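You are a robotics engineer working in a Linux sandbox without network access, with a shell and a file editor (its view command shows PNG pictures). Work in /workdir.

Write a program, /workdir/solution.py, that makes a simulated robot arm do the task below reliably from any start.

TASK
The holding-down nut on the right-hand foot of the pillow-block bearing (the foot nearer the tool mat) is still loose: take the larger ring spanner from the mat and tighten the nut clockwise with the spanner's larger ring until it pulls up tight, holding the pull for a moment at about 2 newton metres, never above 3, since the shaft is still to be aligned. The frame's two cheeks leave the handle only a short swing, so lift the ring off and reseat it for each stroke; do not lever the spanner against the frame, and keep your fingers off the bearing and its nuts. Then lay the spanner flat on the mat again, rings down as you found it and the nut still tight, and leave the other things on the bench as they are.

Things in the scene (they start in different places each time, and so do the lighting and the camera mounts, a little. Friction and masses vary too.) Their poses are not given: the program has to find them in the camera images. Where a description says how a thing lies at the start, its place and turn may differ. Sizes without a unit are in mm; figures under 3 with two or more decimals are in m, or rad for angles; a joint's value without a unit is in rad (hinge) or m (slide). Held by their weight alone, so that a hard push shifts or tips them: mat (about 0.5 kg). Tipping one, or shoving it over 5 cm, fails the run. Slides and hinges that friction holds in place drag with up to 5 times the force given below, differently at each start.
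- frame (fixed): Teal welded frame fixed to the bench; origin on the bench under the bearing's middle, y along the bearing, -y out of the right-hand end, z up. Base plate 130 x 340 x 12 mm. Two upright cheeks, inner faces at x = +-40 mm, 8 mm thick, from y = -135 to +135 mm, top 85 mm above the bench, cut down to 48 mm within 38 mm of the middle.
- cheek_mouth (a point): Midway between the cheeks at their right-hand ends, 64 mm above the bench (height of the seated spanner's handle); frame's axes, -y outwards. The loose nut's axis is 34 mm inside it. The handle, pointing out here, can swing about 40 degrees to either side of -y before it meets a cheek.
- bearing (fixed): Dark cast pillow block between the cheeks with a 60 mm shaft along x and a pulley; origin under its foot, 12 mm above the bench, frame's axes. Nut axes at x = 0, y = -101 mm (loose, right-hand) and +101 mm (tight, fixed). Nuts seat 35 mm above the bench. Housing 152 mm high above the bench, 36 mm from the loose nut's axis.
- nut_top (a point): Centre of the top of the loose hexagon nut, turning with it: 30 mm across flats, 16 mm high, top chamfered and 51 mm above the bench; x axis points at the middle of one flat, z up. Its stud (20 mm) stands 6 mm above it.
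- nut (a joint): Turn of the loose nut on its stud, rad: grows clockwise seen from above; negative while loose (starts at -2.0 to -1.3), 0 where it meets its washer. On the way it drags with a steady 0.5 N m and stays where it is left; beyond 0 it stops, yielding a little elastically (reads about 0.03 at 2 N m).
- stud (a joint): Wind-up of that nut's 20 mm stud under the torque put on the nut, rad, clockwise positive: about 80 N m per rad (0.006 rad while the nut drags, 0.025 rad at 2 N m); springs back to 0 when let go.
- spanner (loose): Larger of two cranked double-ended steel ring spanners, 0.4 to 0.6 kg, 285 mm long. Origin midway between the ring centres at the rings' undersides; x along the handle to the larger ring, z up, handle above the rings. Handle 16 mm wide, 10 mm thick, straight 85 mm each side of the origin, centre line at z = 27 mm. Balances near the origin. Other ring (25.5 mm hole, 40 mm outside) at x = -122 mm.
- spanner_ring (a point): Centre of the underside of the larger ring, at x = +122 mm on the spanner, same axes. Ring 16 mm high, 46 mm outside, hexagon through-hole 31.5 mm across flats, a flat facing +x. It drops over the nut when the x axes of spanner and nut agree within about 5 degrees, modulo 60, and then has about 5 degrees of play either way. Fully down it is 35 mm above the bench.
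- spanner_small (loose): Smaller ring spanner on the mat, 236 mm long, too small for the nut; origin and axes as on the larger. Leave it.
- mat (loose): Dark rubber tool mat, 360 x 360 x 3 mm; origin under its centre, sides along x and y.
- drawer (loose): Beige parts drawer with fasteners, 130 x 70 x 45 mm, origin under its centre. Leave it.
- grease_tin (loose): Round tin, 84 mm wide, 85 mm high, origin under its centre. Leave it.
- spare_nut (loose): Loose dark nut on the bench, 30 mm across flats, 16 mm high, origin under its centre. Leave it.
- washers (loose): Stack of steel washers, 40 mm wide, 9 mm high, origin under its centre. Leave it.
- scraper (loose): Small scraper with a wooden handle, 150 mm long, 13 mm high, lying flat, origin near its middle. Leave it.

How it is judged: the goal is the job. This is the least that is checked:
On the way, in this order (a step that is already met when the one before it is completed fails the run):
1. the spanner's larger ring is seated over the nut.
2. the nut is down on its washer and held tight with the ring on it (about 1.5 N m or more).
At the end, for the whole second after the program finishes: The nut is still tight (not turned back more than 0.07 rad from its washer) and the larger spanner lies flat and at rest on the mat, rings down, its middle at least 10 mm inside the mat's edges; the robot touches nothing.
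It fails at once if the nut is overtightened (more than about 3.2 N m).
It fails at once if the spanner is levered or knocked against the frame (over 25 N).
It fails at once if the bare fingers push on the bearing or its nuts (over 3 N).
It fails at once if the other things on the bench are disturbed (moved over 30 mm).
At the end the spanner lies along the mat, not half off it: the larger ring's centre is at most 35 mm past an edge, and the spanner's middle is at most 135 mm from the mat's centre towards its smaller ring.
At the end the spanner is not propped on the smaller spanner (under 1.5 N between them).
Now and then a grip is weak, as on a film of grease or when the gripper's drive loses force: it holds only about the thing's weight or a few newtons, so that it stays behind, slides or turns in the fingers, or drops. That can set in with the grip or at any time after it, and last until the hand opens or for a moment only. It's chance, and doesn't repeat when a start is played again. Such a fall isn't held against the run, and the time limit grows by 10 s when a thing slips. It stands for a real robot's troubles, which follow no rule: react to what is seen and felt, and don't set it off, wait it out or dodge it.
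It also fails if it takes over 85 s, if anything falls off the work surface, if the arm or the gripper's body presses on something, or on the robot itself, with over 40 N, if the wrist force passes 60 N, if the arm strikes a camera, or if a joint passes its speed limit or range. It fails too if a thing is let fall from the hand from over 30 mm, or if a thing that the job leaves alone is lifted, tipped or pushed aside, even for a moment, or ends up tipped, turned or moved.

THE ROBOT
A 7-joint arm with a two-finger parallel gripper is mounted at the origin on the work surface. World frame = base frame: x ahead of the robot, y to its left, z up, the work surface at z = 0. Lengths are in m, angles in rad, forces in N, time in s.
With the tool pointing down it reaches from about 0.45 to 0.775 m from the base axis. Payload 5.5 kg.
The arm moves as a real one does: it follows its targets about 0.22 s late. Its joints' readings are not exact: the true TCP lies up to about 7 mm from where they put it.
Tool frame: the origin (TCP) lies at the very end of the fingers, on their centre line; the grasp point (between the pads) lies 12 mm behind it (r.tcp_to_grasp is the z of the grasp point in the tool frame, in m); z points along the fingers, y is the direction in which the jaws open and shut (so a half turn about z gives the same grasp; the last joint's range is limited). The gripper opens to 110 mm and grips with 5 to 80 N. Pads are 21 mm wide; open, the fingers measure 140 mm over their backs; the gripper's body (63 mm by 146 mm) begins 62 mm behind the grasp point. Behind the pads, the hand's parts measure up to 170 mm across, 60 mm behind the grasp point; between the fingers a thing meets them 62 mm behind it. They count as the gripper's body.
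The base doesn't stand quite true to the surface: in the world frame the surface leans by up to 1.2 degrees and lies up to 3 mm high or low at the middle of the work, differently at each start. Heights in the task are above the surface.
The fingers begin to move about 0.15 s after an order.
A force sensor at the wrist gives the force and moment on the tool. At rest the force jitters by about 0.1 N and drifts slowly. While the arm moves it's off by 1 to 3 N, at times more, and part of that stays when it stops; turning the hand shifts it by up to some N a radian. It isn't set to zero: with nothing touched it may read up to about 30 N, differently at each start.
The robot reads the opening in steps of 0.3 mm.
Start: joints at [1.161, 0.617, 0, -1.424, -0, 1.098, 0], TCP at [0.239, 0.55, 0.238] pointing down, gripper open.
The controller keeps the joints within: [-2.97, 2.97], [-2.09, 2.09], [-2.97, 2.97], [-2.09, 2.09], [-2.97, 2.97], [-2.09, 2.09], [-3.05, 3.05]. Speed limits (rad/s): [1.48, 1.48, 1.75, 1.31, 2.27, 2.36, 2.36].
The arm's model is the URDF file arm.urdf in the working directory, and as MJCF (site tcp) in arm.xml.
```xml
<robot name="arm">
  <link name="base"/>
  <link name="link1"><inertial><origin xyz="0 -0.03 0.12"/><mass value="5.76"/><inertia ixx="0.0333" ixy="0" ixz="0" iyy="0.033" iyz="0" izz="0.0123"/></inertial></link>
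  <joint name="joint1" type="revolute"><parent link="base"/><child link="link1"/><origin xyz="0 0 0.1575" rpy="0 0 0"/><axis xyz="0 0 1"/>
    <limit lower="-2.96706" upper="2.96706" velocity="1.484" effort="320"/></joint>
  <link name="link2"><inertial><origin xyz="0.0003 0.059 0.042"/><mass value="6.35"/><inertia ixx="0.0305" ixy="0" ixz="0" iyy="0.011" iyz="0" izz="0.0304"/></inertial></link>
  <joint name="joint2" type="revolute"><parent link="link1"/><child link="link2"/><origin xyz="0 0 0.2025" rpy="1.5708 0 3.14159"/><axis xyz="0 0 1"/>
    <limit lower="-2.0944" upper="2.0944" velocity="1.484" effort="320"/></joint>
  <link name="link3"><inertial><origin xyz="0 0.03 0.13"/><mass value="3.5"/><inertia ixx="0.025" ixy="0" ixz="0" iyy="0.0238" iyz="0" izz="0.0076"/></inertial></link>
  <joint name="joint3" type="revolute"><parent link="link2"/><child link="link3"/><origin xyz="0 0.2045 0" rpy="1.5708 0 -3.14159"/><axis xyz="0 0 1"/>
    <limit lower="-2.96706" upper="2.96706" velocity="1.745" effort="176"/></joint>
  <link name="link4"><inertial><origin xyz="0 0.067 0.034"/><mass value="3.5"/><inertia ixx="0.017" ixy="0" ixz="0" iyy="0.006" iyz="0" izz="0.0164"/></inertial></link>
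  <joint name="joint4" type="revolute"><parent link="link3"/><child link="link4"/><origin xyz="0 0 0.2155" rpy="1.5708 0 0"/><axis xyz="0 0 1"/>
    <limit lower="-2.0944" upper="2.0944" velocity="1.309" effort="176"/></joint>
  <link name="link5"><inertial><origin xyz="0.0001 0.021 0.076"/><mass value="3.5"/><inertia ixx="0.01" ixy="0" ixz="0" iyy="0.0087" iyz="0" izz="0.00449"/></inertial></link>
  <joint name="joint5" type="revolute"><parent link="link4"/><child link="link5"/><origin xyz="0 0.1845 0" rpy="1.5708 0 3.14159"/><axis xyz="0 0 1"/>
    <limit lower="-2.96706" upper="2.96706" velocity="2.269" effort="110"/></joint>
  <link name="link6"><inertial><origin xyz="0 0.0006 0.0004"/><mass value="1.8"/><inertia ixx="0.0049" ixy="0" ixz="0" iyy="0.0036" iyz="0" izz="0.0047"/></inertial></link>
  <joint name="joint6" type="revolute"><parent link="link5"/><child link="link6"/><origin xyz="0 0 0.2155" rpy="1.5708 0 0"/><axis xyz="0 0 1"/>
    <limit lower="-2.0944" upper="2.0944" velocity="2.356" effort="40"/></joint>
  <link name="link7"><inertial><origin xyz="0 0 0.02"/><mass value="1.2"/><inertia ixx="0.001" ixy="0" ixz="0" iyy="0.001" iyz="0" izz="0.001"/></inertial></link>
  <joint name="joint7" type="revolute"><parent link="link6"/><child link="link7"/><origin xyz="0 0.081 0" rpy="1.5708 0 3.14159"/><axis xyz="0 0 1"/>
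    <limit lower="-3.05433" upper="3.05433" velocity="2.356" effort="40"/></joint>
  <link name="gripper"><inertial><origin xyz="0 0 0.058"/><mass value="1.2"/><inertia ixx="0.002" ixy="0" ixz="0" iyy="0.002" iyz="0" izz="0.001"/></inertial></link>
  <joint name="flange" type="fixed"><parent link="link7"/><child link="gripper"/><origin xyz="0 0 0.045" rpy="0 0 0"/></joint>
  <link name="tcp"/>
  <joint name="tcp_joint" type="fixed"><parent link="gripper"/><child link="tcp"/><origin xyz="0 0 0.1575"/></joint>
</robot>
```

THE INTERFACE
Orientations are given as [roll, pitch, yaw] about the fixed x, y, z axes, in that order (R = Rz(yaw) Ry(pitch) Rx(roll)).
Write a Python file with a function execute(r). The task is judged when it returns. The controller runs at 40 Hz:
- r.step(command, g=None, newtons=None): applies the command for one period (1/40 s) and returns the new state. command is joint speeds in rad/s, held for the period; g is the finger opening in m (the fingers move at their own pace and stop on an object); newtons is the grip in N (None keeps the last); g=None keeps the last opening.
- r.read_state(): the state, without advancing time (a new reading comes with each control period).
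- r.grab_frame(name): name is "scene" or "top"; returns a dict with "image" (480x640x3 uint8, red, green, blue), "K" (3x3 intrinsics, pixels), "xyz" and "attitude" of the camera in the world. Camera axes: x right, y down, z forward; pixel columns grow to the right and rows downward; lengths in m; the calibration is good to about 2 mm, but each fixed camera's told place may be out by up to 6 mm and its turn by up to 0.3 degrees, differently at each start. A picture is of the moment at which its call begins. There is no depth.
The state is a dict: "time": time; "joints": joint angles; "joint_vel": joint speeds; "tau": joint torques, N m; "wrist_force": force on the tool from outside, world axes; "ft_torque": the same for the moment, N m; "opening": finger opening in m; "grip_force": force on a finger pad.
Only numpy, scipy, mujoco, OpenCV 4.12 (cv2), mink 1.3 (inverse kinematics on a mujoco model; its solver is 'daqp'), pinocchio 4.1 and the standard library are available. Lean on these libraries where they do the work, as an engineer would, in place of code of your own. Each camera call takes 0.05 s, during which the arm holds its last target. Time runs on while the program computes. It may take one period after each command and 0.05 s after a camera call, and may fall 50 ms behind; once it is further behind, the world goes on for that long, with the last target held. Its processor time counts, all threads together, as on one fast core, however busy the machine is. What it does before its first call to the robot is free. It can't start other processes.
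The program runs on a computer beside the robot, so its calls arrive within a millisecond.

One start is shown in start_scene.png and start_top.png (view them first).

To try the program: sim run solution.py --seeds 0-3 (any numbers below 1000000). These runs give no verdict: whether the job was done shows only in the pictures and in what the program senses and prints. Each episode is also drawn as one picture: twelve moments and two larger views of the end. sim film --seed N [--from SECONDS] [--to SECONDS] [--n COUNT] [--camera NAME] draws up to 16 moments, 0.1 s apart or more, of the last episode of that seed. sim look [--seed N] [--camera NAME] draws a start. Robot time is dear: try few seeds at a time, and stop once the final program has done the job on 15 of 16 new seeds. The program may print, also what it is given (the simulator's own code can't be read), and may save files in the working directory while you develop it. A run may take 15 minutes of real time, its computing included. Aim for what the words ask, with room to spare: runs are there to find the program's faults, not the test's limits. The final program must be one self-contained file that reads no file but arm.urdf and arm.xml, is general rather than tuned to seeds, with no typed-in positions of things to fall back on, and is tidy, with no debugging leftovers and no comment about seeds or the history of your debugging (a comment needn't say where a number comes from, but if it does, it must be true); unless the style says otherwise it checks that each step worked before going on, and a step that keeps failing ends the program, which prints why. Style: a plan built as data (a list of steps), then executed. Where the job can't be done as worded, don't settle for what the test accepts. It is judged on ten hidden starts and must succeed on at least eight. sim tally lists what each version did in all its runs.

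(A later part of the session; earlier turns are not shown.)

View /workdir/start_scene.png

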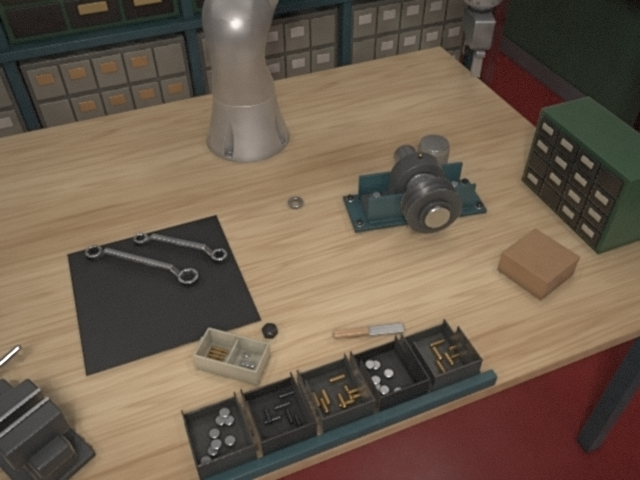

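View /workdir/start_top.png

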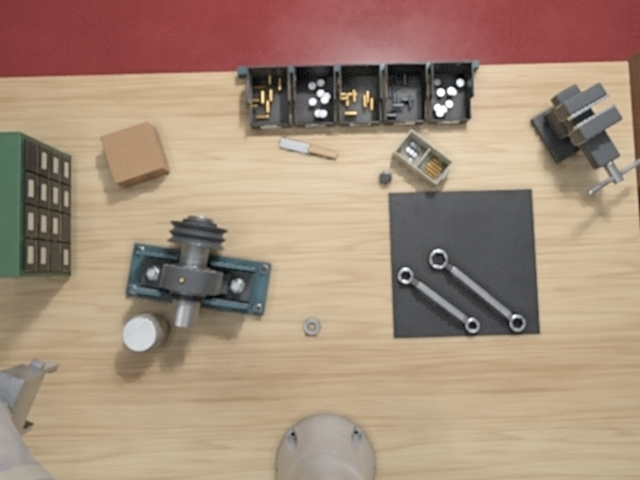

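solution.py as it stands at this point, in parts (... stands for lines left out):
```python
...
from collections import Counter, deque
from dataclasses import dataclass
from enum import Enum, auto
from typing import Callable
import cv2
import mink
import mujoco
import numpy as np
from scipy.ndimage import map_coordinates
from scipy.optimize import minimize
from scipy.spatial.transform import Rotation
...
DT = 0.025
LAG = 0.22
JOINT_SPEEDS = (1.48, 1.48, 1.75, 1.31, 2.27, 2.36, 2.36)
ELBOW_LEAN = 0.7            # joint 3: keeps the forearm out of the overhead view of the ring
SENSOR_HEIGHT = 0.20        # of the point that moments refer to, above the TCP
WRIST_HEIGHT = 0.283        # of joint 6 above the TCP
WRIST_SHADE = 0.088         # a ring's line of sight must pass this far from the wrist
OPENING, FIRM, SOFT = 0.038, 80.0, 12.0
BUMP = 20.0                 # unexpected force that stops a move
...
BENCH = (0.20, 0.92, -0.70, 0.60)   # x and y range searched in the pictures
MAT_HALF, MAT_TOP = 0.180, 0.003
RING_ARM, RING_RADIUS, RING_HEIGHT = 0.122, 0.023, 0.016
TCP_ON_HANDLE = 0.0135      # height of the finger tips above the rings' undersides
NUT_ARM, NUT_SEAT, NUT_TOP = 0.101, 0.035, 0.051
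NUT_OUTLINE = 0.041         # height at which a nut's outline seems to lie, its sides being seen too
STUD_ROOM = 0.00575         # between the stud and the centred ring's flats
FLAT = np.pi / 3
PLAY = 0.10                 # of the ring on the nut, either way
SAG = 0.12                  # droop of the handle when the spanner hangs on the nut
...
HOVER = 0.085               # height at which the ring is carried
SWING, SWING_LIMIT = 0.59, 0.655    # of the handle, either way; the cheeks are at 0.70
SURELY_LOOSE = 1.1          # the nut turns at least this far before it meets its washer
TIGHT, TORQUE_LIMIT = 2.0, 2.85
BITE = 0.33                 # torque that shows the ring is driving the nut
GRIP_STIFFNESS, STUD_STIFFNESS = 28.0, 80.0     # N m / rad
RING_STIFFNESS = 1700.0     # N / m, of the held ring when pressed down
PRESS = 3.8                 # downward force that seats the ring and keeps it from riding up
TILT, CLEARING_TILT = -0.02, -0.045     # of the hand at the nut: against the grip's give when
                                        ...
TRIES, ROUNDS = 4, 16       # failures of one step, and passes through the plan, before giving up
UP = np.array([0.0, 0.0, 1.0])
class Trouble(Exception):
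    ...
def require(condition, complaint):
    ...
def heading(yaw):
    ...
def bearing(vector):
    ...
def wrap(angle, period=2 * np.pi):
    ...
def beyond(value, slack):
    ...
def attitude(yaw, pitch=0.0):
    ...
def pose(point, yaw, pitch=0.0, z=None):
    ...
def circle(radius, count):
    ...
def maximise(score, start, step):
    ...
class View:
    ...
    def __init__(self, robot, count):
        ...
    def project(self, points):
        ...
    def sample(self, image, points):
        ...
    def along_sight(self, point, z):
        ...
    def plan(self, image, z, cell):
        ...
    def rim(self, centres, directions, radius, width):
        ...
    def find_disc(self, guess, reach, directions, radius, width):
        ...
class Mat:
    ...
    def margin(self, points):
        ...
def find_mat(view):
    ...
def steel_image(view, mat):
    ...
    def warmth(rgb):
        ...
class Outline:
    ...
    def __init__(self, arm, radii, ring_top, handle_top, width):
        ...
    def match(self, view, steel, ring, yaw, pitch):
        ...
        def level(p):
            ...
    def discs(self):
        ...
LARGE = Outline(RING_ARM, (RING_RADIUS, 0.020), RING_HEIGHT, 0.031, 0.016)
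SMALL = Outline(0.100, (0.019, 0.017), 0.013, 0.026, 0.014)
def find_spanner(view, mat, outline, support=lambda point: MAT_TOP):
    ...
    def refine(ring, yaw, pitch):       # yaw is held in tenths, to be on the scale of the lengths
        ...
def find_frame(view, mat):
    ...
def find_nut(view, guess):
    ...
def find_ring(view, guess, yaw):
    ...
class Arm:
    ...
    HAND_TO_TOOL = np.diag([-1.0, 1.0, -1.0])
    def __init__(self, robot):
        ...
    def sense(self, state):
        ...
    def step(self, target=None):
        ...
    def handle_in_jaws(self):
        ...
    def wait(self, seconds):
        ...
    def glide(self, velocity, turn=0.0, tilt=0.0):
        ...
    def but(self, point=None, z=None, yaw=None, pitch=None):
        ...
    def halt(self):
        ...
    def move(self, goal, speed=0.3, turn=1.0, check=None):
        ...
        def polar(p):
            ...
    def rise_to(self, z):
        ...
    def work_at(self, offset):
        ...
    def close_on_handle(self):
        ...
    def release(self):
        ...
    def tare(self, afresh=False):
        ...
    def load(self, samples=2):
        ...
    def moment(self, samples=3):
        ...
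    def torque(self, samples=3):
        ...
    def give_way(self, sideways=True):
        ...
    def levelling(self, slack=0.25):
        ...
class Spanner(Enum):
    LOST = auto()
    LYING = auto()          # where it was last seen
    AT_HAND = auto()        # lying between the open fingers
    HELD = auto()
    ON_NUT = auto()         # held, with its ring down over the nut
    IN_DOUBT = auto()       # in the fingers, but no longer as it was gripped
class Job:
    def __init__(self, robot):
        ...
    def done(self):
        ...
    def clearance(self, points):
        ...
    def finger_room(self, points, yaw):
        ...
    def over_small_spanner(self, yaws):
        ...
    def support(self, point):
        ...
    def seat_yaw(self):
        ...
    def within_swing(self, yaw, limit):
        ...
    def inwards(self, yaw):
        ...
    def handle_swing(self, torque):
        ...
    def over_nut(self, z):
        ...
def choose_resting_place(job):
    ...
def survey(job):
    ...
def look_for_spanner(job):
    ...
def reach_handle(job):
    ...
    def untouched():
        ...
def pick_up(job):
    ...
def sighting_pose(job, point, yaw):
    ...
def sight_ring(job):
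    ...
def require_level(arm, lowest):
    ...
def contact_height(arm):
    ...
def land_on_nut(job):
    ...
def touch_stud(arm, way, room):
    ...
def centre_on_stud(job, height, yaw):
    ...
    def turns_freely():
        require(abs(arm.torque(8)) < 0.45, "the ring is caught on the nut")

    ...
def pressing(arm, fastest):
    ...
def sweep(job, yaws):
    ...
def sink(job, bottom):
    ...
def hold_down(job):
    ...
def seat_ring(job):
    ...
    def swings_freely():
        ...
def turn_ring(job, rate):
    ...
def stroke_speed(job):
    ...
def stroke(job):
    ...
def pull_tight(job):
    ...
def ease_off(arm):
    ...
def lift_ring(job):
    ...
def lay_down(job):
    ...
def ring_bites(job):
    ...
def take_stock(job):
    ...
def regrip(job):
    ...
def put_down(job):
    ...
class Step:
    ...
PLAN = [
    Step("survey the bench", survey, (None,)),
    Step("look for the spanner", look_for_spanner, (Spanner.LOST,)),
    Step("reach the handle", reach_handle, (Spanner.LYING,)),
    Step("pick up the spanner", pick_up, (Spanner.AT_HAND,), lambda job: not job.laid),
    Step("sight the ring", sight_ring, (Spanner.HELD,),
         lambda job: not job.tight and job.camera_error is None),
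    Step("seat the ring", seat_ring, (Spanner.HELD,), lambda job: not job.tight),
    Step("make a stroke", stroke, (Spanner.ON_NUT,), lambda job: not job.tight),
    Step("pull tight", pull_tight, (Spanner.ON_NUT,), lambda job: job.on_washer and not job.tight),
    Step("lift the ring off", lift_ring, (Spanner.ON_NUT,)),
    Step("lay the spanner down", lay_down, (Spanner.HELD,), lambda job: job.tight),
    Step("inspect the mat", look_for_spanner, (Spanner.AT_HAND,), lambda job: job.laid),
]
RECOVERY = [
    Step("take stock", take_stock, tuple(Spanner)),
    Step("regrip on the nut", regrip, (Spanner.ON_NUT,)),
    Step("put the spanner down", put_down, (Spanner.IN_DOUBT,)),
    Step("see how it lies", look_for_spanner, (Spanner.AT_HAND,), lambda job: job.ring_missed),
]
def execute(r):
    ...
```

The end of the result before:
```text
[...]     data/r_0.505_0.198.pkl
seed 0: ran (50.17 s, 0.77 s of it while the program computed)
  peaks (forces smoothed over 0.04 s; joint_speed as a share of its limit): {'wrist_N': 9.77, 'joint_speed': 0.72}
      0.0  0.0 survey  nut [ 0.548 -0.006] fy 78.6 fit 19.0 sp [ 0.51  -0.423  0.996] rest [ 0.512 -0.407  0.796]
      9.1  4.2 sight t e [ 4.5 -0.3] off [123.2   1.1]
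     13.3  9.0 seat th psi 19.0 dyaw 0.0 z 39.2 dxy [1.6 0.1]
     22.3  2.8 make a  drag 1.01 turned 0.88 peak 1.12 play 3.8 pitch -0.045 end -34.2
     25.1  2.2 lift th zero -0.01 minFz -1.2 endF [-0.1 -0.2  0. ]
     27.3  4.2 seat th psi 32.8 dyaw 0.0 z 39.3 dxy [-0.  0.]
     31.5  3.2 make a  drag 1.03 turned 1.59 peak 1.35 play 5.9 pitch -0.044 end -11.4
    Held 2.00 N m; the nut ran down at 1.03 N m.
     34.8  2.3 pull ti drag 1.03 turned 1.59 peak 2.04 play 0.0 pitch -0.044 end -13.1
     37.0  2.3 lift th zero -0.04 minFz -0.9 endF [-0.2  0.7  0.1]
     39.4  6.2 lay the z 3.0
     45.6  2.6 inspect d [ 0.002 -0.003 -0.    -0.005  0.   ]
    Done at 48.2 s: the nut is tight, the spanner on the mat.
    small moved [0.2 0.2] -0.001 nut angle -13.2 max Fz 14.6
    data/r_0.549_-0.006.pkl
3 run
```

```bash
cd /workdir; python3 - <<'E'
s=open('solution.py').read()
a='''        require(abs(arm.torque(8)) < 0.45, "the ring is caught on the nut")
'''
assert a in s
s=s.replace(a,'''        if abs(arm.torque(8)) > 0.45:
            job.flat = arm.at[3] + PLAY * np.sign(arm.torque(8))
            raise Trouble("the ring is caught on the nut")
''')
open('solution.py','w').write(s)
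E
sed -n '1,70p;265,900p' solution.py; awk 'length>105' solution.py
```

```text
"""Tighten the loose holding-down nut of a pillow block with the larger ring spanner.

The job is the list PLAN at the end of this file; execute() works through it.
The overhead camera finds things and lines the ring up with the nut; everything
in contact is done by the wrist's force sensor. Units are m, rad, N and s.
"""
from collections import Counter, deque
from dataclasses import dataclass
from enum import Enum, auto
from typing import Callable

import cv2
import mink
import mujoco
import numpy as np
from scipy.ndimage import map_coordinates
from scipy.optimize import minimize
from scipy.spatial.transform import Rotation

# The robot
DT = 0.025
LAG = 0.22
JOINT_SPEEDS = (1.48, 1.48, 1.75, 1.31, 2.27, 2.36, 2.36)
ELBOW_LEAN = 0.7            # joint 3: keeps the forearm out of the overhead view of the ring
SENSOR_HEIGHT = 0.20        # of the point that moments refer to, above the TCP
WRIST_HEIGHT = 0.283        # of joint 6 above the TCP
WRIST_SHADE = 0.088         # a ring's line of sight must pass this far from the wrist
OPENING, FIRM, SOFT = 0.038, 80.0, 12.0
BUMP = 20.0                 # unexpected force that stops a move

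# The things
BENCH = (0.20, 0.92, -0.70, 0.60)   # x and y range searched in the pictures
MAT_HALF, MAT_TOP = 0.180, 0.003
RING_ARM, RING_RADIUS, RING_HEIGHT = 0.122, 0.023, 0.016
TCP_ON_HANDLE = 0.0135      # height of the finger tips above the rings' undersides
NUT_ARM, NUT_SEAT, NUT_TOP = 0.101, 0.035, 0.051
NUT_OUTLINE = 0.041         # height at which a nut's outline seems to lie, its sides being seen too
STUD_ROOM = 0.00575         # between the stud and the centred ring's flats
FLAT = np.pi / 3
PLAY = 0.10                 # of the ring on the nut, either way
SAG = 0.12                  # droop of the handle when the spanner hangs on the nut

# The job
HOVER = 0.085               # height at which the ring is carried
SWING, SWING_LIMIT = 0.59, 0.655    # of the handle, either way; the cheeks are at 0.70
SURELY_LOOSE = 1.1          # the nut turns at least this far before it meets its washer
TIGHT, TORQUE_LIMIT = 2.0, 2.85
BITE = 0.33                 # torque that shows the ring is driving the nut
GRIP_STIFFNESS, STUD_STIFFNESS = 28.0, 80.0     # N m / rad
RING_STIFFNESS = 1700.0     # N / m, of the held ring when pressed down
PRESS = 3.8                 # downward force that seats the ring and keeps it from riding up
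TILT, CLEARING_TILT = -0.02, -0.045     # of the hand at the nut: against the grip's give when
                                        # pressing, and to pass over the smaller spanner
TRIES, ROUNDS = 4, 16       # failures of one step, and passes through the plan, before giving up

UP = np.array([0.0, 0.0, 1.0])


class Trouble(Exception):
    """A step did not do what it should."""


def require(condition, complaint):
    if not condition:
        raise Trouble(complaint)


# ---------------------------------------------------------------- geometry

def heading(yaw):

def find_frame(view, mat):
    """Rough centre of the teal base plate, and its direction away from the mat."""
    cell, rgb = 0.005, view.rgb / mat.colour
    teal = np.clip((rgb[..., 1:].mean(-1) - rgb[..., 0]) / rgb.mean(-1), -0.2, 0.2)
    plan, grid = view.plan(teal.astype(np.float32), 0.012, cell)
    x, y = np.mgrid[-42:43, -42:43] * cell
    fits = []
    for yaw in np.arange(0, np.pi, 0.07):
        outside = np.maximum(np.abs(x * np.cos(yaw) + y * np.sin(yaw)) - 0.170,
                             np.abs(y * np.cos(yaw) - x * np.sin(yaw)) - 0.065)
        on, beside = (outside > -0.025) & (outside < 0), (outside > 0) & (outside < 0.02)
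        match = cv2.filter2D(plan, -1, on / on.sum() - beside / beside.sum())
        fits.append((match.max(), grid.reshape(-1, 3)[match.argmax()], yaw))
    best, centre, yaw = max(fits, key=lambda fit: fit[0])
    require(best > 0.12, "the frame is not to be seen")
    return centre, (yaw if heading(yaw) @ (centre - mat.centre) > 0 else yaw - np.pi)


def find_nut(view, guess):
    """Centre of a nut, and the direction of a flat from the sixfold ripple around its outline."""
    directions = circle(1.0, 72)
    centre, clarity = view.find_disc(np.append(guess[:2], NUT_OUTLINE), 0.012, directions, 0.0157, 0.002)
    require(clarity > 0.2, "a nut is not to be seen")
    around = sum(view.sample(view.shade, centre + r * directions) for r in (0.015, 0.016, 0.017))
    return centre, FLAT / 2 - np.angle(np.fft.rfft(around)[6]) / 6


def find_ring(view, guess, yaw):
    """Centre of the held ring's top at the height of the guess, or None."""
    directions = circle(1.0, 60)
    directions = directions[directions @ heading(yaw) > -0.85]
    centre, clarity = view.find_disc(guess, 0.022, directions, RING_RADIUS, 0.0025)
    return centre if clarity > 0.5 else None


# ---------------------------------------------------------------- moving and feeling

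class Arm:
    """Steers a work point fixed to the hand: the TCP, or the held ring's underside.

    Poses are (x, y, z, yaw, pitch): `target` as commanded, `at` as measured.
    """

    HAND_TO_TOOL = np.diag([-1.0, 1.0, -1.0])

    def __init__(self, robot):
        model = mujoco.MjModel.from_xml_path("arm.xml")
        self.commanded, self.measured = mink.Configuration(model), mink.Configuration(model)
        self.reach = mink.FrameTask("tcp", "site", position_cost=1.0, orientation_cost=0.3)
        self.posture = mink.PostureTask(model, cost=[0, 0, 0.02, 0, 0, 0, 0])
        speeds = {f"joint{i + 1}": 0.8 * v for i, v in enumerate(JOINT_SPEEDS)}
        self.limits = [mink.ConfigurationLimit(model, min_distance_from_limits=0.015),
                       mink.VelocityLimit(model, speeds)]
        self.robot = robot
        self.offset = np.zeros(3)       # of the work point from the TCP, in the hand's axes
        self.jaws, self.grip = None, FIRM
        self.holding = self.gripping = False    # whether to watch the opening, and the pads' force
        self.wrenches, self.pad_forces = deque(maxlen=8), deque(maxlen=2)
        self.tares, self.tare_slope = [], np.zeros(6)
        self.target = np.zeros(5)
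        self.sense(robot.read_state())
        self.commanded.update(self.measured.q)
        self.target, self.lean = self.at.copy(), self.measured.q[2]
        self.tare()

    def sense(self, state):
        self.time, self.opening = state["time"], state["opening"]
        self.wrenches.append(np.concatenate([state["wrist_force"], state["ft_torque"]]))
        self.pad_forces.append(state["grip_force"])
        self.measured.update(np.asarray(state["joints"]))
        tcp = self.measured.get_transform_frame_to_world("tcp", "site")
        axes = tcp.rotation().as_matrix() @ self.HAND_TO_TOOL
        yaw = self.target[3] + wrap(bearing(axes[:, 0]) - self.target[3])
        self.at = pose(tcp.translation() + axes @ self.offset, yaw, np.arcsin(axes[2, 0]))

    def step(self, target=None):
        """One control period. Complains at once if a held spanner is lost or barely gripped."""
        if target is not None:
            self.target = np.array(target)
        axes = attitude(*self.target[3:])
        self.reach.set_target(mink.SE3.from_rotation_and_translation(
            mink.SO3.from_matrix(axes @ self.HAND_TO_TOOL), self.target[:3] - axes @ self.offset))
        self.lean = min(self.lean + 0.3 * DT, ELBOW_LEAN)
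        self.posture.set_target(self.lean * np.eye(7)[2])
        speeds = mink.solve_ik(self.commanded, [self.reach, self.posture], DT, "daqp",
                               damping=1e-6, limits=self.limits)
        self.commanded.integrate_inplace(speeds, DT)
        self.sense(self.robot.step(speeds, self.jaws, self.grip))
        if self.holding:
            require(self.handle_in_jaws(), "the spanner has slipped from between the pads")
        if self.gripping:
            require(max(self.pad_forces) > 0.9 * self.grip, "the grip has gone weak")

    def handle_in_jaws(self):
        return 0.012 < self.opening < 0.020

    def wait(self, seconds):
        for _ in range(round(seconds / DT)):
            self.step()

    def glide(self, velocity, turn=0.0, tilt=0.0):
        self.step(self.target + DT * np.array([*velocity, turn, tilt]))

    def but(self, point=None, z=None, yaw=None, pitch=None):
        """The present target with the given parts replaced."""
        return pose(self.target if point is None else point, self.target[3] if yaw is None else yaw,
                    self.target[4] if pitch is None else pitch, z)

    def halt(self):
        """Take back the part of the commanded motion that the arm has yet to make."""
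        self.target = self.at.copy()

    def move(self, goal, speed=0.3, turn=1.0, check=None):
        """A smooth move that arcs around the base, and stops if it meets anything."""
        def polar(p):
            return np.array([np.hypot(p[0], p[1]), bearing(p), *p[2:]])

        start, way = polar(self.target), polar(goal) - polar(self.target)
        length = np.linalg.norm(way[:3] * [1, start[0], 1])
        seconds = 0.35 + max(length / speed, np.abs(way[3:]).max() / turn)
        before = self.load()[:3]
        for u in np.linspace(0, 1, int(seconds / DT) + 1)[1:]:
            p = start + way * u * u * (3 - 2 * u)
            self.step(pose(p[0] * heading(p[1]), p[3], p[4], z=p[2]))
            require(np.linalg.norm(self.load()[:3] - before) < BUMP, "something is in the way")
            if check:
                check()

    def rise_to(self, z):
        if self.target[2] < z - 0.003:
            self.move(self.but(z=z), speed=0.15)

    def work_at(self, offset):
        """Change the work point without moving the hand."""
        shift = attitude(*self.target[3:]) @ (offset - self.offset)
        self.target[:3] += shift
        self.at[:3] += shift
        self.offset = np.array(offset, float)

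    def close_on_handle(self):
        self.grip = SOFT
        for self.jaws in np.arange(self.opening, 0.010, -0.04 * DT):
            self.step()
        self.jaws, self.grip = 0.0, FIRM
        self.wait(0.35)
        require(self.handle_in_jaws(), "the fingers missed the handle")
        self.holding = self.gripping = True

    def release(self):
        self.holding = self.gripping = False
        self.jaws = OPENING
        self.wait(0.4)

    def tare(self, afresh=False):
        """Zero the sensor, at rest and touching nothing; tares at several yaws give its slope."""
        if afresh:
            self.tares = []
        self.tares.append(np.append(np.mean(list(self.wrenches)[-5:], axis=0), self.at[3]))
        spread = np.array(self.tares) - np.mean(self.tares, axis=0)
        if np.ptp(spread[:, 6]) > 0.3:
            self.tare_slope = spread[:, 6] @ spread[:, :6] / (spread[:, 6] @ spread[:, 6])

    def load(self, samples=2):
        """Force and moment on the hand since the last tare."""
        zero = self.tares[-1][:6] + self.tare_slope * (self.at[3] - self.tares[-1][6])
        return np.mean(list(self.wrenches)[-samples:], axis=0) - zero

    def moment(self, samples=3):
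        """Moment on the hand about the work point, in the hand's axes."""
        force, moment = self.load(samples).reshape(2, 3) @ attitude(*self.at[3:])
        return moment + np.cross(SENSOR_HEIGHT * UP - self.offset, force)

    def torque(self, samples=3):
        """Clockwise torque put on the nut."""
        return self.moment(samples)[2]

    def give_way(self, sideways=True):
        """Level velocity that relieves the ring; the grip is stiffest along the handle."""
        axes = attitude(self.at[3])
        gains = np.array([0.0003, 0.001 if sideways else 0.0, 0.0])
        force = self.load()[:3] @ axes
        return axes @ np.clip(gains * beyond(force, 0.4), -0.004, 0.004)

    def levelling(self, slack=0.25):
        """Pitch rate that squares the ring with the nut, unless it binds by less than `slack`."""
        return np.clip(-0.12 * beyond(self.moment()[1], slack), -0.08, 0.08)


# ---------------------------------------------------------------- what is known

class Spanner(Enum):
    LOST = auto()
    LYING = auto()          # where it was last seen
    AT_HAND = auto()        # lying between the open fingers
    HELD = auto()
    ON_NUT = auto()         # held, with its ring down over the nut
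    IN_DOUBT = auto()       # in the fingers, but no longer as it was gripped


class Job:
    def __init__(self, robot):
        self.robot, self.arm = robot, Arm(robot)
        self.state = None
        self.view = self.mat = None
        self.spanner = None             # pose of the larger spanner's origin where it lies
        self.small = None               # centres and radii of discs covering the smaller one
        self.resting_place = None       # pose in which the larger one is to be left
        self.nut = self.frame_yaw = None    # as the camera has them
        self.flat = None                # a spanner yaw at which the ring fits the nut
        self.camera_error = None        # where the camera sees the ring less where the arm has it
        self.seated = None              # where the arm has the ring when it is fully down
        self.ring_missed = False        # the camera failed to find the ring in the hand
        self.turned = 0.0
        self.drag = None                # torque that it takes to run the nut down
        self.on_washer = self.tight = self.laid = False

    def done(self):
        return self.laid and self.state is Spanner.LYING

    def clearance(self, points):
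        """Distance from the points to the smaller spanner, seen from above."""
        centres, radii = self.small
        return (np.linalg.norm((points[..., None, :] - centres)[..., :2], axis=-1) - radii).min(-1)

    def finger_room(self, points, yaw):
        """Gap between the smaller spanner and fingers that are open around the points."""
        across = OPENING / 2 + 0.015
        corners = [points + x * heading(yaw) + y * heading(yaw + np.pi / 2)
                   for x in (-0.011, 0.011) for y in (-across, across)]
        return self.clearance(np.array(corners)).min(0)

    def over_small_spanner(self, yaws):
        """Whether the seated spanner's far ring is above the smaller spanner at any of the yaws."""
        return self.clearance(self.nut - 2 * RING_ARM * heading(yaws)).min() < 0.035

    def support(self, point):
        """Height of what a fallen ring rests on at a place: nut, foot, base plate, or bench."""
        along, across, _ = (self.view.along_sight(point, 0.06) - self.nut) @ attitude(self.frame_yaw)
        if np.hypot(along, across) < 0.03:
            return (NUT_SEAT + NUT_TOP) / 2 + 0.003
        if -0.045 < along < 0.04 and abs(across) < 0.04:
            return NUT_SEAT
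        if -0.085 < along < 0.04 and abs(across) < 0.075:
            return 0.012
        return MAT_TOP

    def seat_yaw(self):
        """The fitting yaw that leaves the longest clockwise stroke."""
        middle = self.frame_yaw + SWING - FLAT / 2 + 0.03
        return middle + wrap(self.flat - middle, FLAT)
< truncated lines 322-355 >
...])[1]


# ---------------------------------------------------------------- finding and picking up

def survey(job):
    view = job.view = View(job.robot, 4)
    job.mat = find_mat(view)
    job.spanner = find_spanner(view, job.mat, LARGE)
    small = find_spanner(view, job.mat, SMALL)
    along, radii = SMALL.discs()
    job.small = small[:3] + along[:, None] * heading(small[3]), radii
    job.resting_place = choose_resting_place(job)
    centre, yaw = find_frame(view, job.mat)
    job.nut, job.flat = find_nut(view, centre - NUT_ARM * heading(yaw))
    span = find_nut(view, centre + NUT_ARM * heading(yaw))[0] - job.nut
    require(abs(np.linalg.norm(span) - 2 * NUT_ARM) < 0.008, "the nuts seen are not the bearing's")
    job.frame_yaw = bearing(span)
    job.state = Spanner.LYING


def look_for_spanner(job):
    """Lift the empty hand, swing it out of the camera's way, and see how the spanner lies."""
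    arm = job.arm
    job.state, job.laid, job.ring_missed = Spanner.LOST, False, False
    if arm.jaws != OPENING:
        arm.release()
    arm.work_at(np.zeros(3))
    arm.rise_to(0.13)
    aside = bearing(job.mat.centre) - 0.6
    arm.move(pose(0.55 * heading(aside), aside + np.pi / 2, z=0.16), speed=0.42)
    arm.wait(0.2)
    job.spanner = find_spanner(View(job.robot, 2), job.mat, LARGE, job.support)
    along, radii = LARGE.discs()
    points = job.spanner[:3] + along[:, None] * heading(job.spanner[3])
    on_mat = job.mat.margin(points).min() > 0 and (job.clearance(points) - radii).min() > 0
    job.state, job.laid = Spanner.LYING, job.tight and on_mat


def reach_handle(job):
    """Straddle the handle, as near its balance point as the smaller spanner allows."""
    arm, (origin, (yaw, pitch)) = job.arm, np.split(job.spanner, [3])
    yaw = bearing(origin) + 0.3 + wrap(yaw - bearing(origin) - 0.3)     # within the wrist's range
    shifts = np.arange(-0.020, 0.0251, 0.005)
    room = job.finger_room(origin + shifts[:, None] * heading(yaw), yaw)
    shift = shifts[np.argmax(np.minimum(room, 0.010) - 0.2 * np.abs(shifts))]
    tips = origin + attitude(yaw, pitch) @ [shift, 0, TCP_ON_HANDLE]

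    def untouched():
        require(arm.load()[2] < 4, "the fingers have landed on something")

    arm.jaws = OPENING
    arm.move(pose(tips, yaw, pitch, z=arm.target[2]), speed=0.42)
    arm.move(pose(tips + 0.032 * UP, yaw, pitch), speed=0.22)
    arm.wait(0.3)
    arm.tare(afresh=True)
    arm.move(pose(tips, yaw, pitch), speed=0.04, check=untouched)
    arm.work_at([RING_ARM - shift, 0, -TCP_ON_HANDLE])
    job.state = Spanner.AT_HAND


def pick_up(job):
    arm = job.arm
    arm.move(arm.but(z=job.spanner[2] + RING_ARM * np.sin(job.spanner[4])), speed=0.03)
    arm.wait(0.15)
    arm.tare(afresh=True)
    job.state, job.camera_error, job.seated = Spanner.HELD, None, None
    arm.close_on_handle()
    arm.move(arm.but(z=HOVER, pitch=0.0), speed=0.1)
    arm.wait(0.2)
    require(arm.load(5)[2] < -2.5, "the spanner's weight is not in the hand")
    arm.tare(afresh=True)


# ---------------------------------------------------------------- seating the ring

def sighting_pose(job, point, yaw):
    """The ring at the point, with the handle lowered just enough for the wrist not to hide it."""
    for pitch in np.arange(0, 0.19, 0.02):
        wrist = point + attitude(yaw, pitch) @ (WRIST_HEIGHT * UP - job.arm.offset)
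        if np.linalg.norm(job.view.along_sight(point, wrist[2]) - wrist) > WRIST_SHADE:
            break
    return pose(point, yaw, pitch)


def sight_ring(job):
    """See the ring above the nut at two yaws: that parts the camera's error from the grip's."""
    arm, fit = job.arm, job.seat_yaw()
    other = job.within_swing(fit + 0.8 * job.inwards(fit), 0.62)
    above, outwards = np.append(job.nut[:2], HOVER), -heading(job.frame_yaw)
    if np.linalg.norm(arm.target[:3] - above) > 0.05:
        arm.move(pose(above + 0.08 * outwards, job.frame_yaw))
    point, rows, errors = above + 0.010 * outwards, [], []
    for yaw in (other, fit):
        arm.move(sighting_pose(job, point, yaw), speed=0.12)
        arm.wait(0.45)
        arm.tare(afresh=not rows)
        top = arm.at[:3] + attitude(*arm.at[3:]) @ (RING_HEIGHT * UP)
        seen = find_ring(View(job.robot, 2), top, yaw)
        job.ring_missed = seen is None
        require(not job.ring_missed, "the ring is not where it should be in the hand")
        error = seen - top
        rows.append(np.hstack([np.eye(2), attitude(yaw)[:2, :2]]))
        errors.append(error[:2])
        point = job.view.along_sight(job.nut, HOVER + RING_HEIGHT) - error - RING_HEIGHT * UP
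    doubt = np.diag([0.02, 0.02, 0.08, 0.4])    # the pads fix the ring sideways, not lengthways
    x = np.linalg.lstsq(np.vstack([*rows, doubt]), np.concatenate([*errors, np.zeros(4)]))[0]
    job.camera_error = np.append(x[:2], 0.0)
    arm.work_at(arm.offset + np.append(x[2:], 0.0))


def require_level(arm, lowest):
    """A weak grip lets the spanner pivot: the hand sinks too far, or the far ring meets the bench."""
    require(arm.at[2] > lowest and arm.moment()[1] < 0.8, "the spanner gives way in the fingers")


def contact_height(arm):
    return arm.at[2] + arm.load()[2] / RING_STIFFNESS


def land_on_nut(job):
    """Lower the ring round the stud, turned out of line so that the nut's top stops it."""
    arm, fit = job.arm, job.seat_yaw()
    tight_spot = job.over_small_spanner(job.frame_yaw + np.linspace(-SWING_LIMIT, SWING_LIMIT, 20))
    arm.move(pose(job.over_nut(NUT_TOP + 0.018), fit + 0.33 * job.inwards(fit),
                  CLEARING_TILT if tight_spot else TILT), speed=0.05)
    arm.wait(0.3)
    arm.tare()
    last_free = arm.at[2]
    while arm.load()[2] < 2.0:
        if np.linalg.norm(arm.load(4)[:3]) < 0.7:
            last_free = arm.at[2]
        require_level(arm, max(NUT_TOP - 0.018, last_free - 0.008))
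        arm.step(arm.but(job.over_nut(arm.target[2] - 0.014 * DT)))
    height = contact_height(arm)
    arm.halt()
    for _ in range(4):
        arm.step()
        require_level(arm, NUT_TOP - 0.020)
    return height


def touch_stud(arm, way, room):
    """Move until the ring touches the stud, then back by `room`. Returns the net shift."""
    start = arm.target[:3].copy()
    while -arm.load()[:3] @ way < 1.2:
        require((arm.at[:3] - start) @ way < 2 * room, "the ring finds no stud")
        arm.glide(0.0065 * way)
    travel = (arm.at[:3] - start) @ way
    require(travel > 0.001, "the ring has no room around the stud")
    arm.halt()
    arm.move(arm.but(start + (travel - room) * way), speed=0.1)
    arm.wait(0.1)
    return travel - room


def centre_on_stud(job, height, yaw):
    """Just clear of the nut, touch the stud with a flat and a corner of the ring's hole.

    From far off to one side the first touch may be on the wrong flat, so it is then done again.
    """
    arm = job.arm

    def turns_freely():
        if abs(arm.torque(8)) > 0.45:
            job.flat = arm.at[3] + PLAY * np.sign(arm.torque(8))
            raise Trouble("the ring is caught on the nut")

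    arm.move(arm.but(z=height + 0.0043, yaw=yaw), turn=0.7, check=turns_freely)
    arm.wait(0.25)
    arm.tare()
    sideways = -job.inwards(yaw) * heading(yaw + np.pi / 2)
    for _ in range(2):
        # The small additions are what the grip gives before the touch is felt.
        touch_stud(arm, -heading(yaw), STUD_ROOM + 0.0002)
        if abs(touch_stud(arm, sideways, STUD_ROOM / np.cos(FLAT / 2) + 0.0005)) < 0.0029:
            break


def pressing(arm, fastest):
    """Velocity that presses the ring down and keeps it from binding."""
    return arm.give_way() + UP * np.clip(0.005 * (arm.load()[2] - PRESS), -fastest, 0.004)


def sweep(job, yaws):
    """Turn the pressed ring through the yaws. If it drops or catches, turn it on into the play."""
    arm, start = job.arm, job.arm.at[3]
    for yaw in yaws:
        deadline = arm.time + 6
        while abs(arm.at[3] - yaw) > 0.012 and arm.time < deadline:
            arm.glide(pressing(arm, 0.012), np.clip((yaw - arm.target[3]) / DT, -0.25, 0.25))
            caught = abs(arm.torque()) > BITE
            if caught or arm.load()[2] < 0.3 * PRESS:
                sense = np.sign(arm.torque() if caught else arm.at[3] - start)
                middle = job.within_swing(arm.at[3] + 0.6 * PLAY * sense, SWING_LIMIT)
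                arm.target[3] = arm.at[3]
                arm.move(arm.but(yaw=middle))
                return True
    return False


def sink(job, bottom):
    """Press the ring down until it rests. True if that is at the bottom of the nut."""
    arm, resting = job.arm, 0.0
    deadline = arm.time + 5
    while resting < 0.3 and arm.time < deadline:
        require_level(arm, bottom - 0.009)
        resting = resting + DT if arm.load()[2] > 0.8 * PRESS else 0.0
        arm.glide(pressing(arm, np.clip(3.0 * (arm.target[2] - bottom), 0.007, 0.016)))
    return arm.at[2] < bottom + 0.003


def hold_down(job):
    """Note where the seated ring is, and fix the hand's height with the ring pressed down."""
    arm = job.arm
    job.seated = np.append(arm.target[:2], contact_height(arm))
    arm.target[2] = job.seated[2] - PRESS / RING_STIFFNESS
    job.flat, job.state = arm.target[3], Spanner.ON_NUT


def seat_ring(job):
    """Bring the ring down over the nut: directly if its place is known, otherwise by touch."""
    arm, fit = job.arm, job.seat_yaw()

    def swings_freely():
        require(arm.torque(8) > -0.45, "the ring has stayed on the nut")

    if job.seated is None:
        height = land_on_nut(job)
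        job.seated = np.append(arm.at[:2], height - RING_HEIGHT + 0.001)
    else:
        arm.move(arm.but(job.seated, z=arm.target[2], yaw=fit), check=swings_freely)
        arm.move(arm.but(z=job.seated[2] + 0.021), speed=0.1)
        arm.wait(0.15)
        arm.tare()
        if sink(job, job.seated[2]):
            return hold_down(job)
        height = contact_height(arm)
    bottom = job.seated[2]
    for turns in ([-0.15, 0.2], [-0.15, 0.9]):
        centre_on_stud(job, height, fit)
        yaws = job.within_swing(fit + job.inwards(fit) * np.array(turns), SWING_LIMIT)
        if sink(job, bottom) or (sweep(job, yaws) and sink(job, bottom)):
            hold_down(job)
            job.nut[:2] += (job.seated - job.over_nut(job.seated[2] + RING_HEIGHT))[:2]
            return
        arm.move(arm.but(z=height + 0.002), speed=0.02)
    raise Trouble("the ring does not drop over the nut")


# ---------------------------------------------------------------- turning the nut

def turn_ring(job, rate):
    """One period of turning about the nut, keeping the ring on its axis, square and pressed down."""
    arm = job.arm
    may_sink = arm.target[2] > job.seated[2] - 2 * PRESS / RING_STIFFNESS
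    down = 0.0008 * max(PRESS - arm.load(8)[2], 0.0) if may_sink else 0.0
    arm.glide(arm.give_way(sideways=False) - down * UP, rate, arm.levelling())


def stroke_speed(job):
    """Once the washer may be near, slow enough for the arm's lag not to overtighten the nut."""
    if job.turned < SURELY_LOOSE:
        return 0.4
    drag = job.drag or TIGHT
    peak = np.clip(drag + 0.9, TIGHT, TORQUE_LIMIT)
    return np.clip((peak - drag - 0.2) / 3.6, 0.04, 0.28)


def stroke(job):
    """Swing clockwise to the end of the room, or until the torque climbs above the nut's drag."""
    arm, start, bite, speed = job.arm, job.arm.at[3], None, 0.0
    running, turned_before = deque(maxlen=40), job.turned
    job.on_washer = False
    while job.handle_swing(arm.torque(8)) > -SWING:
        speed = min(speed + 2.0 * DT, stroke_speed(job))
        turn_ring(job, -speed)
        torque = arm.torque()
        if bite is None:
            require(start - arm.at[3] < 3.5 * PLAY, "the ring turns without the nut")
            bite = arm.at[3] if torque > BITE else None
            continue
        job.turned = turned_before + bite - arm.at[3]
        job.flat = arm.at[3] + torque / GRIP_STIFFNESS + PLAY
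        if bite - arm.at[3] > 0.02 + torque / 20:     # past the wind-up of grip and stud
            running.append(torque)
        if len(running) > 12:
            require(np.median(running) > BITE - 0.1, "the ring has come off the nut")
            job.drag = np.median(running)
        if job.turned > SURELY_LOOSE and job.drag and torque > job.drag + 0.2 + 0.4 * speed:
            job.on_washer = True
            return arm.halt()
        require(torque < TORQUE_LIMIT, "the nut is too stiff to turn")
    arm.wait(0.3)
    if bite is not None:
        job.turned = turned_before + bite - arm.at[3]


def pull_tight(job):
    """Bring the torque to the mark and hold it. If the ring runs on instead, it is reseated."""
    arm, held = job.arm, 0.0
    mark = np.clip(job.drag + 0.35, TIGHT, TORQUE_LIMIT)
    deadline, furthest = arm.time + 6, arm.target[3] - 0.17
    while held < 1.0:
        torque = arm.torque()
        if arm.time > deadline or arm.target[3] < furthest or job.handle_swing(torque) < -SWING_LIMIT:
            return print(f"At {arm.time:.1f} s the pull did not hold; reseating.")
        turn_ring(job, np.clip(0.1 * (torque - mark), -0.08, 0.08))
        held = held + DT if abs(torque - mark) < 0.2 else 0.0
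    job.tight = True
    print(f"Held {arm.torque(8):.2f} N m; the nut ran down at {job.drag:.2f} N m.")


def ease_off(arm):
    """Turn back to the middle of the ring's play, which leaves the nut where it is."""
    torque = arm.torque()
    if abs(torque) > BITE:
        back = torque / GRIP_STIFFNESS + torque / STUD_STIFFNESS + np.sign(torque) * PLAY
        arm.target[3] = arm.at[3]
        arm.move(arm.but(yaw=arm.at[3] + back), turn=0.4)
        arm.wait(0.15)


def lift_ring(job):
    arm = job.arm
    ease_off(arm)
    job.flat = arm.target[3]
    deadline = arm.time + 2.5
    while arm.target[2] < job.seated[2] + 0.027:
        require(arm.time < deadline, "the ring sticks on the nut")
        arm.glide(arm.give_way() + UP * np.clip(0.007 * (arm.load()[2] + 4.5), -0.005, 0.03))
    arm.wait(0.3)
    require(abs(arm.load(5)[2]) < 1.2, "the ring has not come free with the hand")
    arm.tare()
    job.state = Spanner.HELD


# ---------------------------------------------------------------- putting down

def lay_down(job):
    """Lower the spanner until the mat carries it; at the first touch, soften the grip to let it level."""
    arm, yaw = job.arm, job.resting_place[3]
    ring = job.resting_place[:3] + RING_ARM * heading(yaw)
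    arm.gripping = False
    if np.linalg.norm((arm.target[:3] - job.nut)[:2]) < 0.07:
        arm.rise_to(HOVER + 0.005)
        arm.move(arm.but(arm.target[:3] - 0.08 * heading(job.frame_yaw)), speed=0.2)
    arm.rise_to(HOVER - 0.02)
    arm.move(pose(ring, yaw, z=min(arm.target[2], HOVER)))
    arm.wait(0.3)
    arm.tare(afresh=True)
    speed = 0.0
    """Lower the spanner until the mat carries it; at the first touch, soften the grip to let it level."""
```

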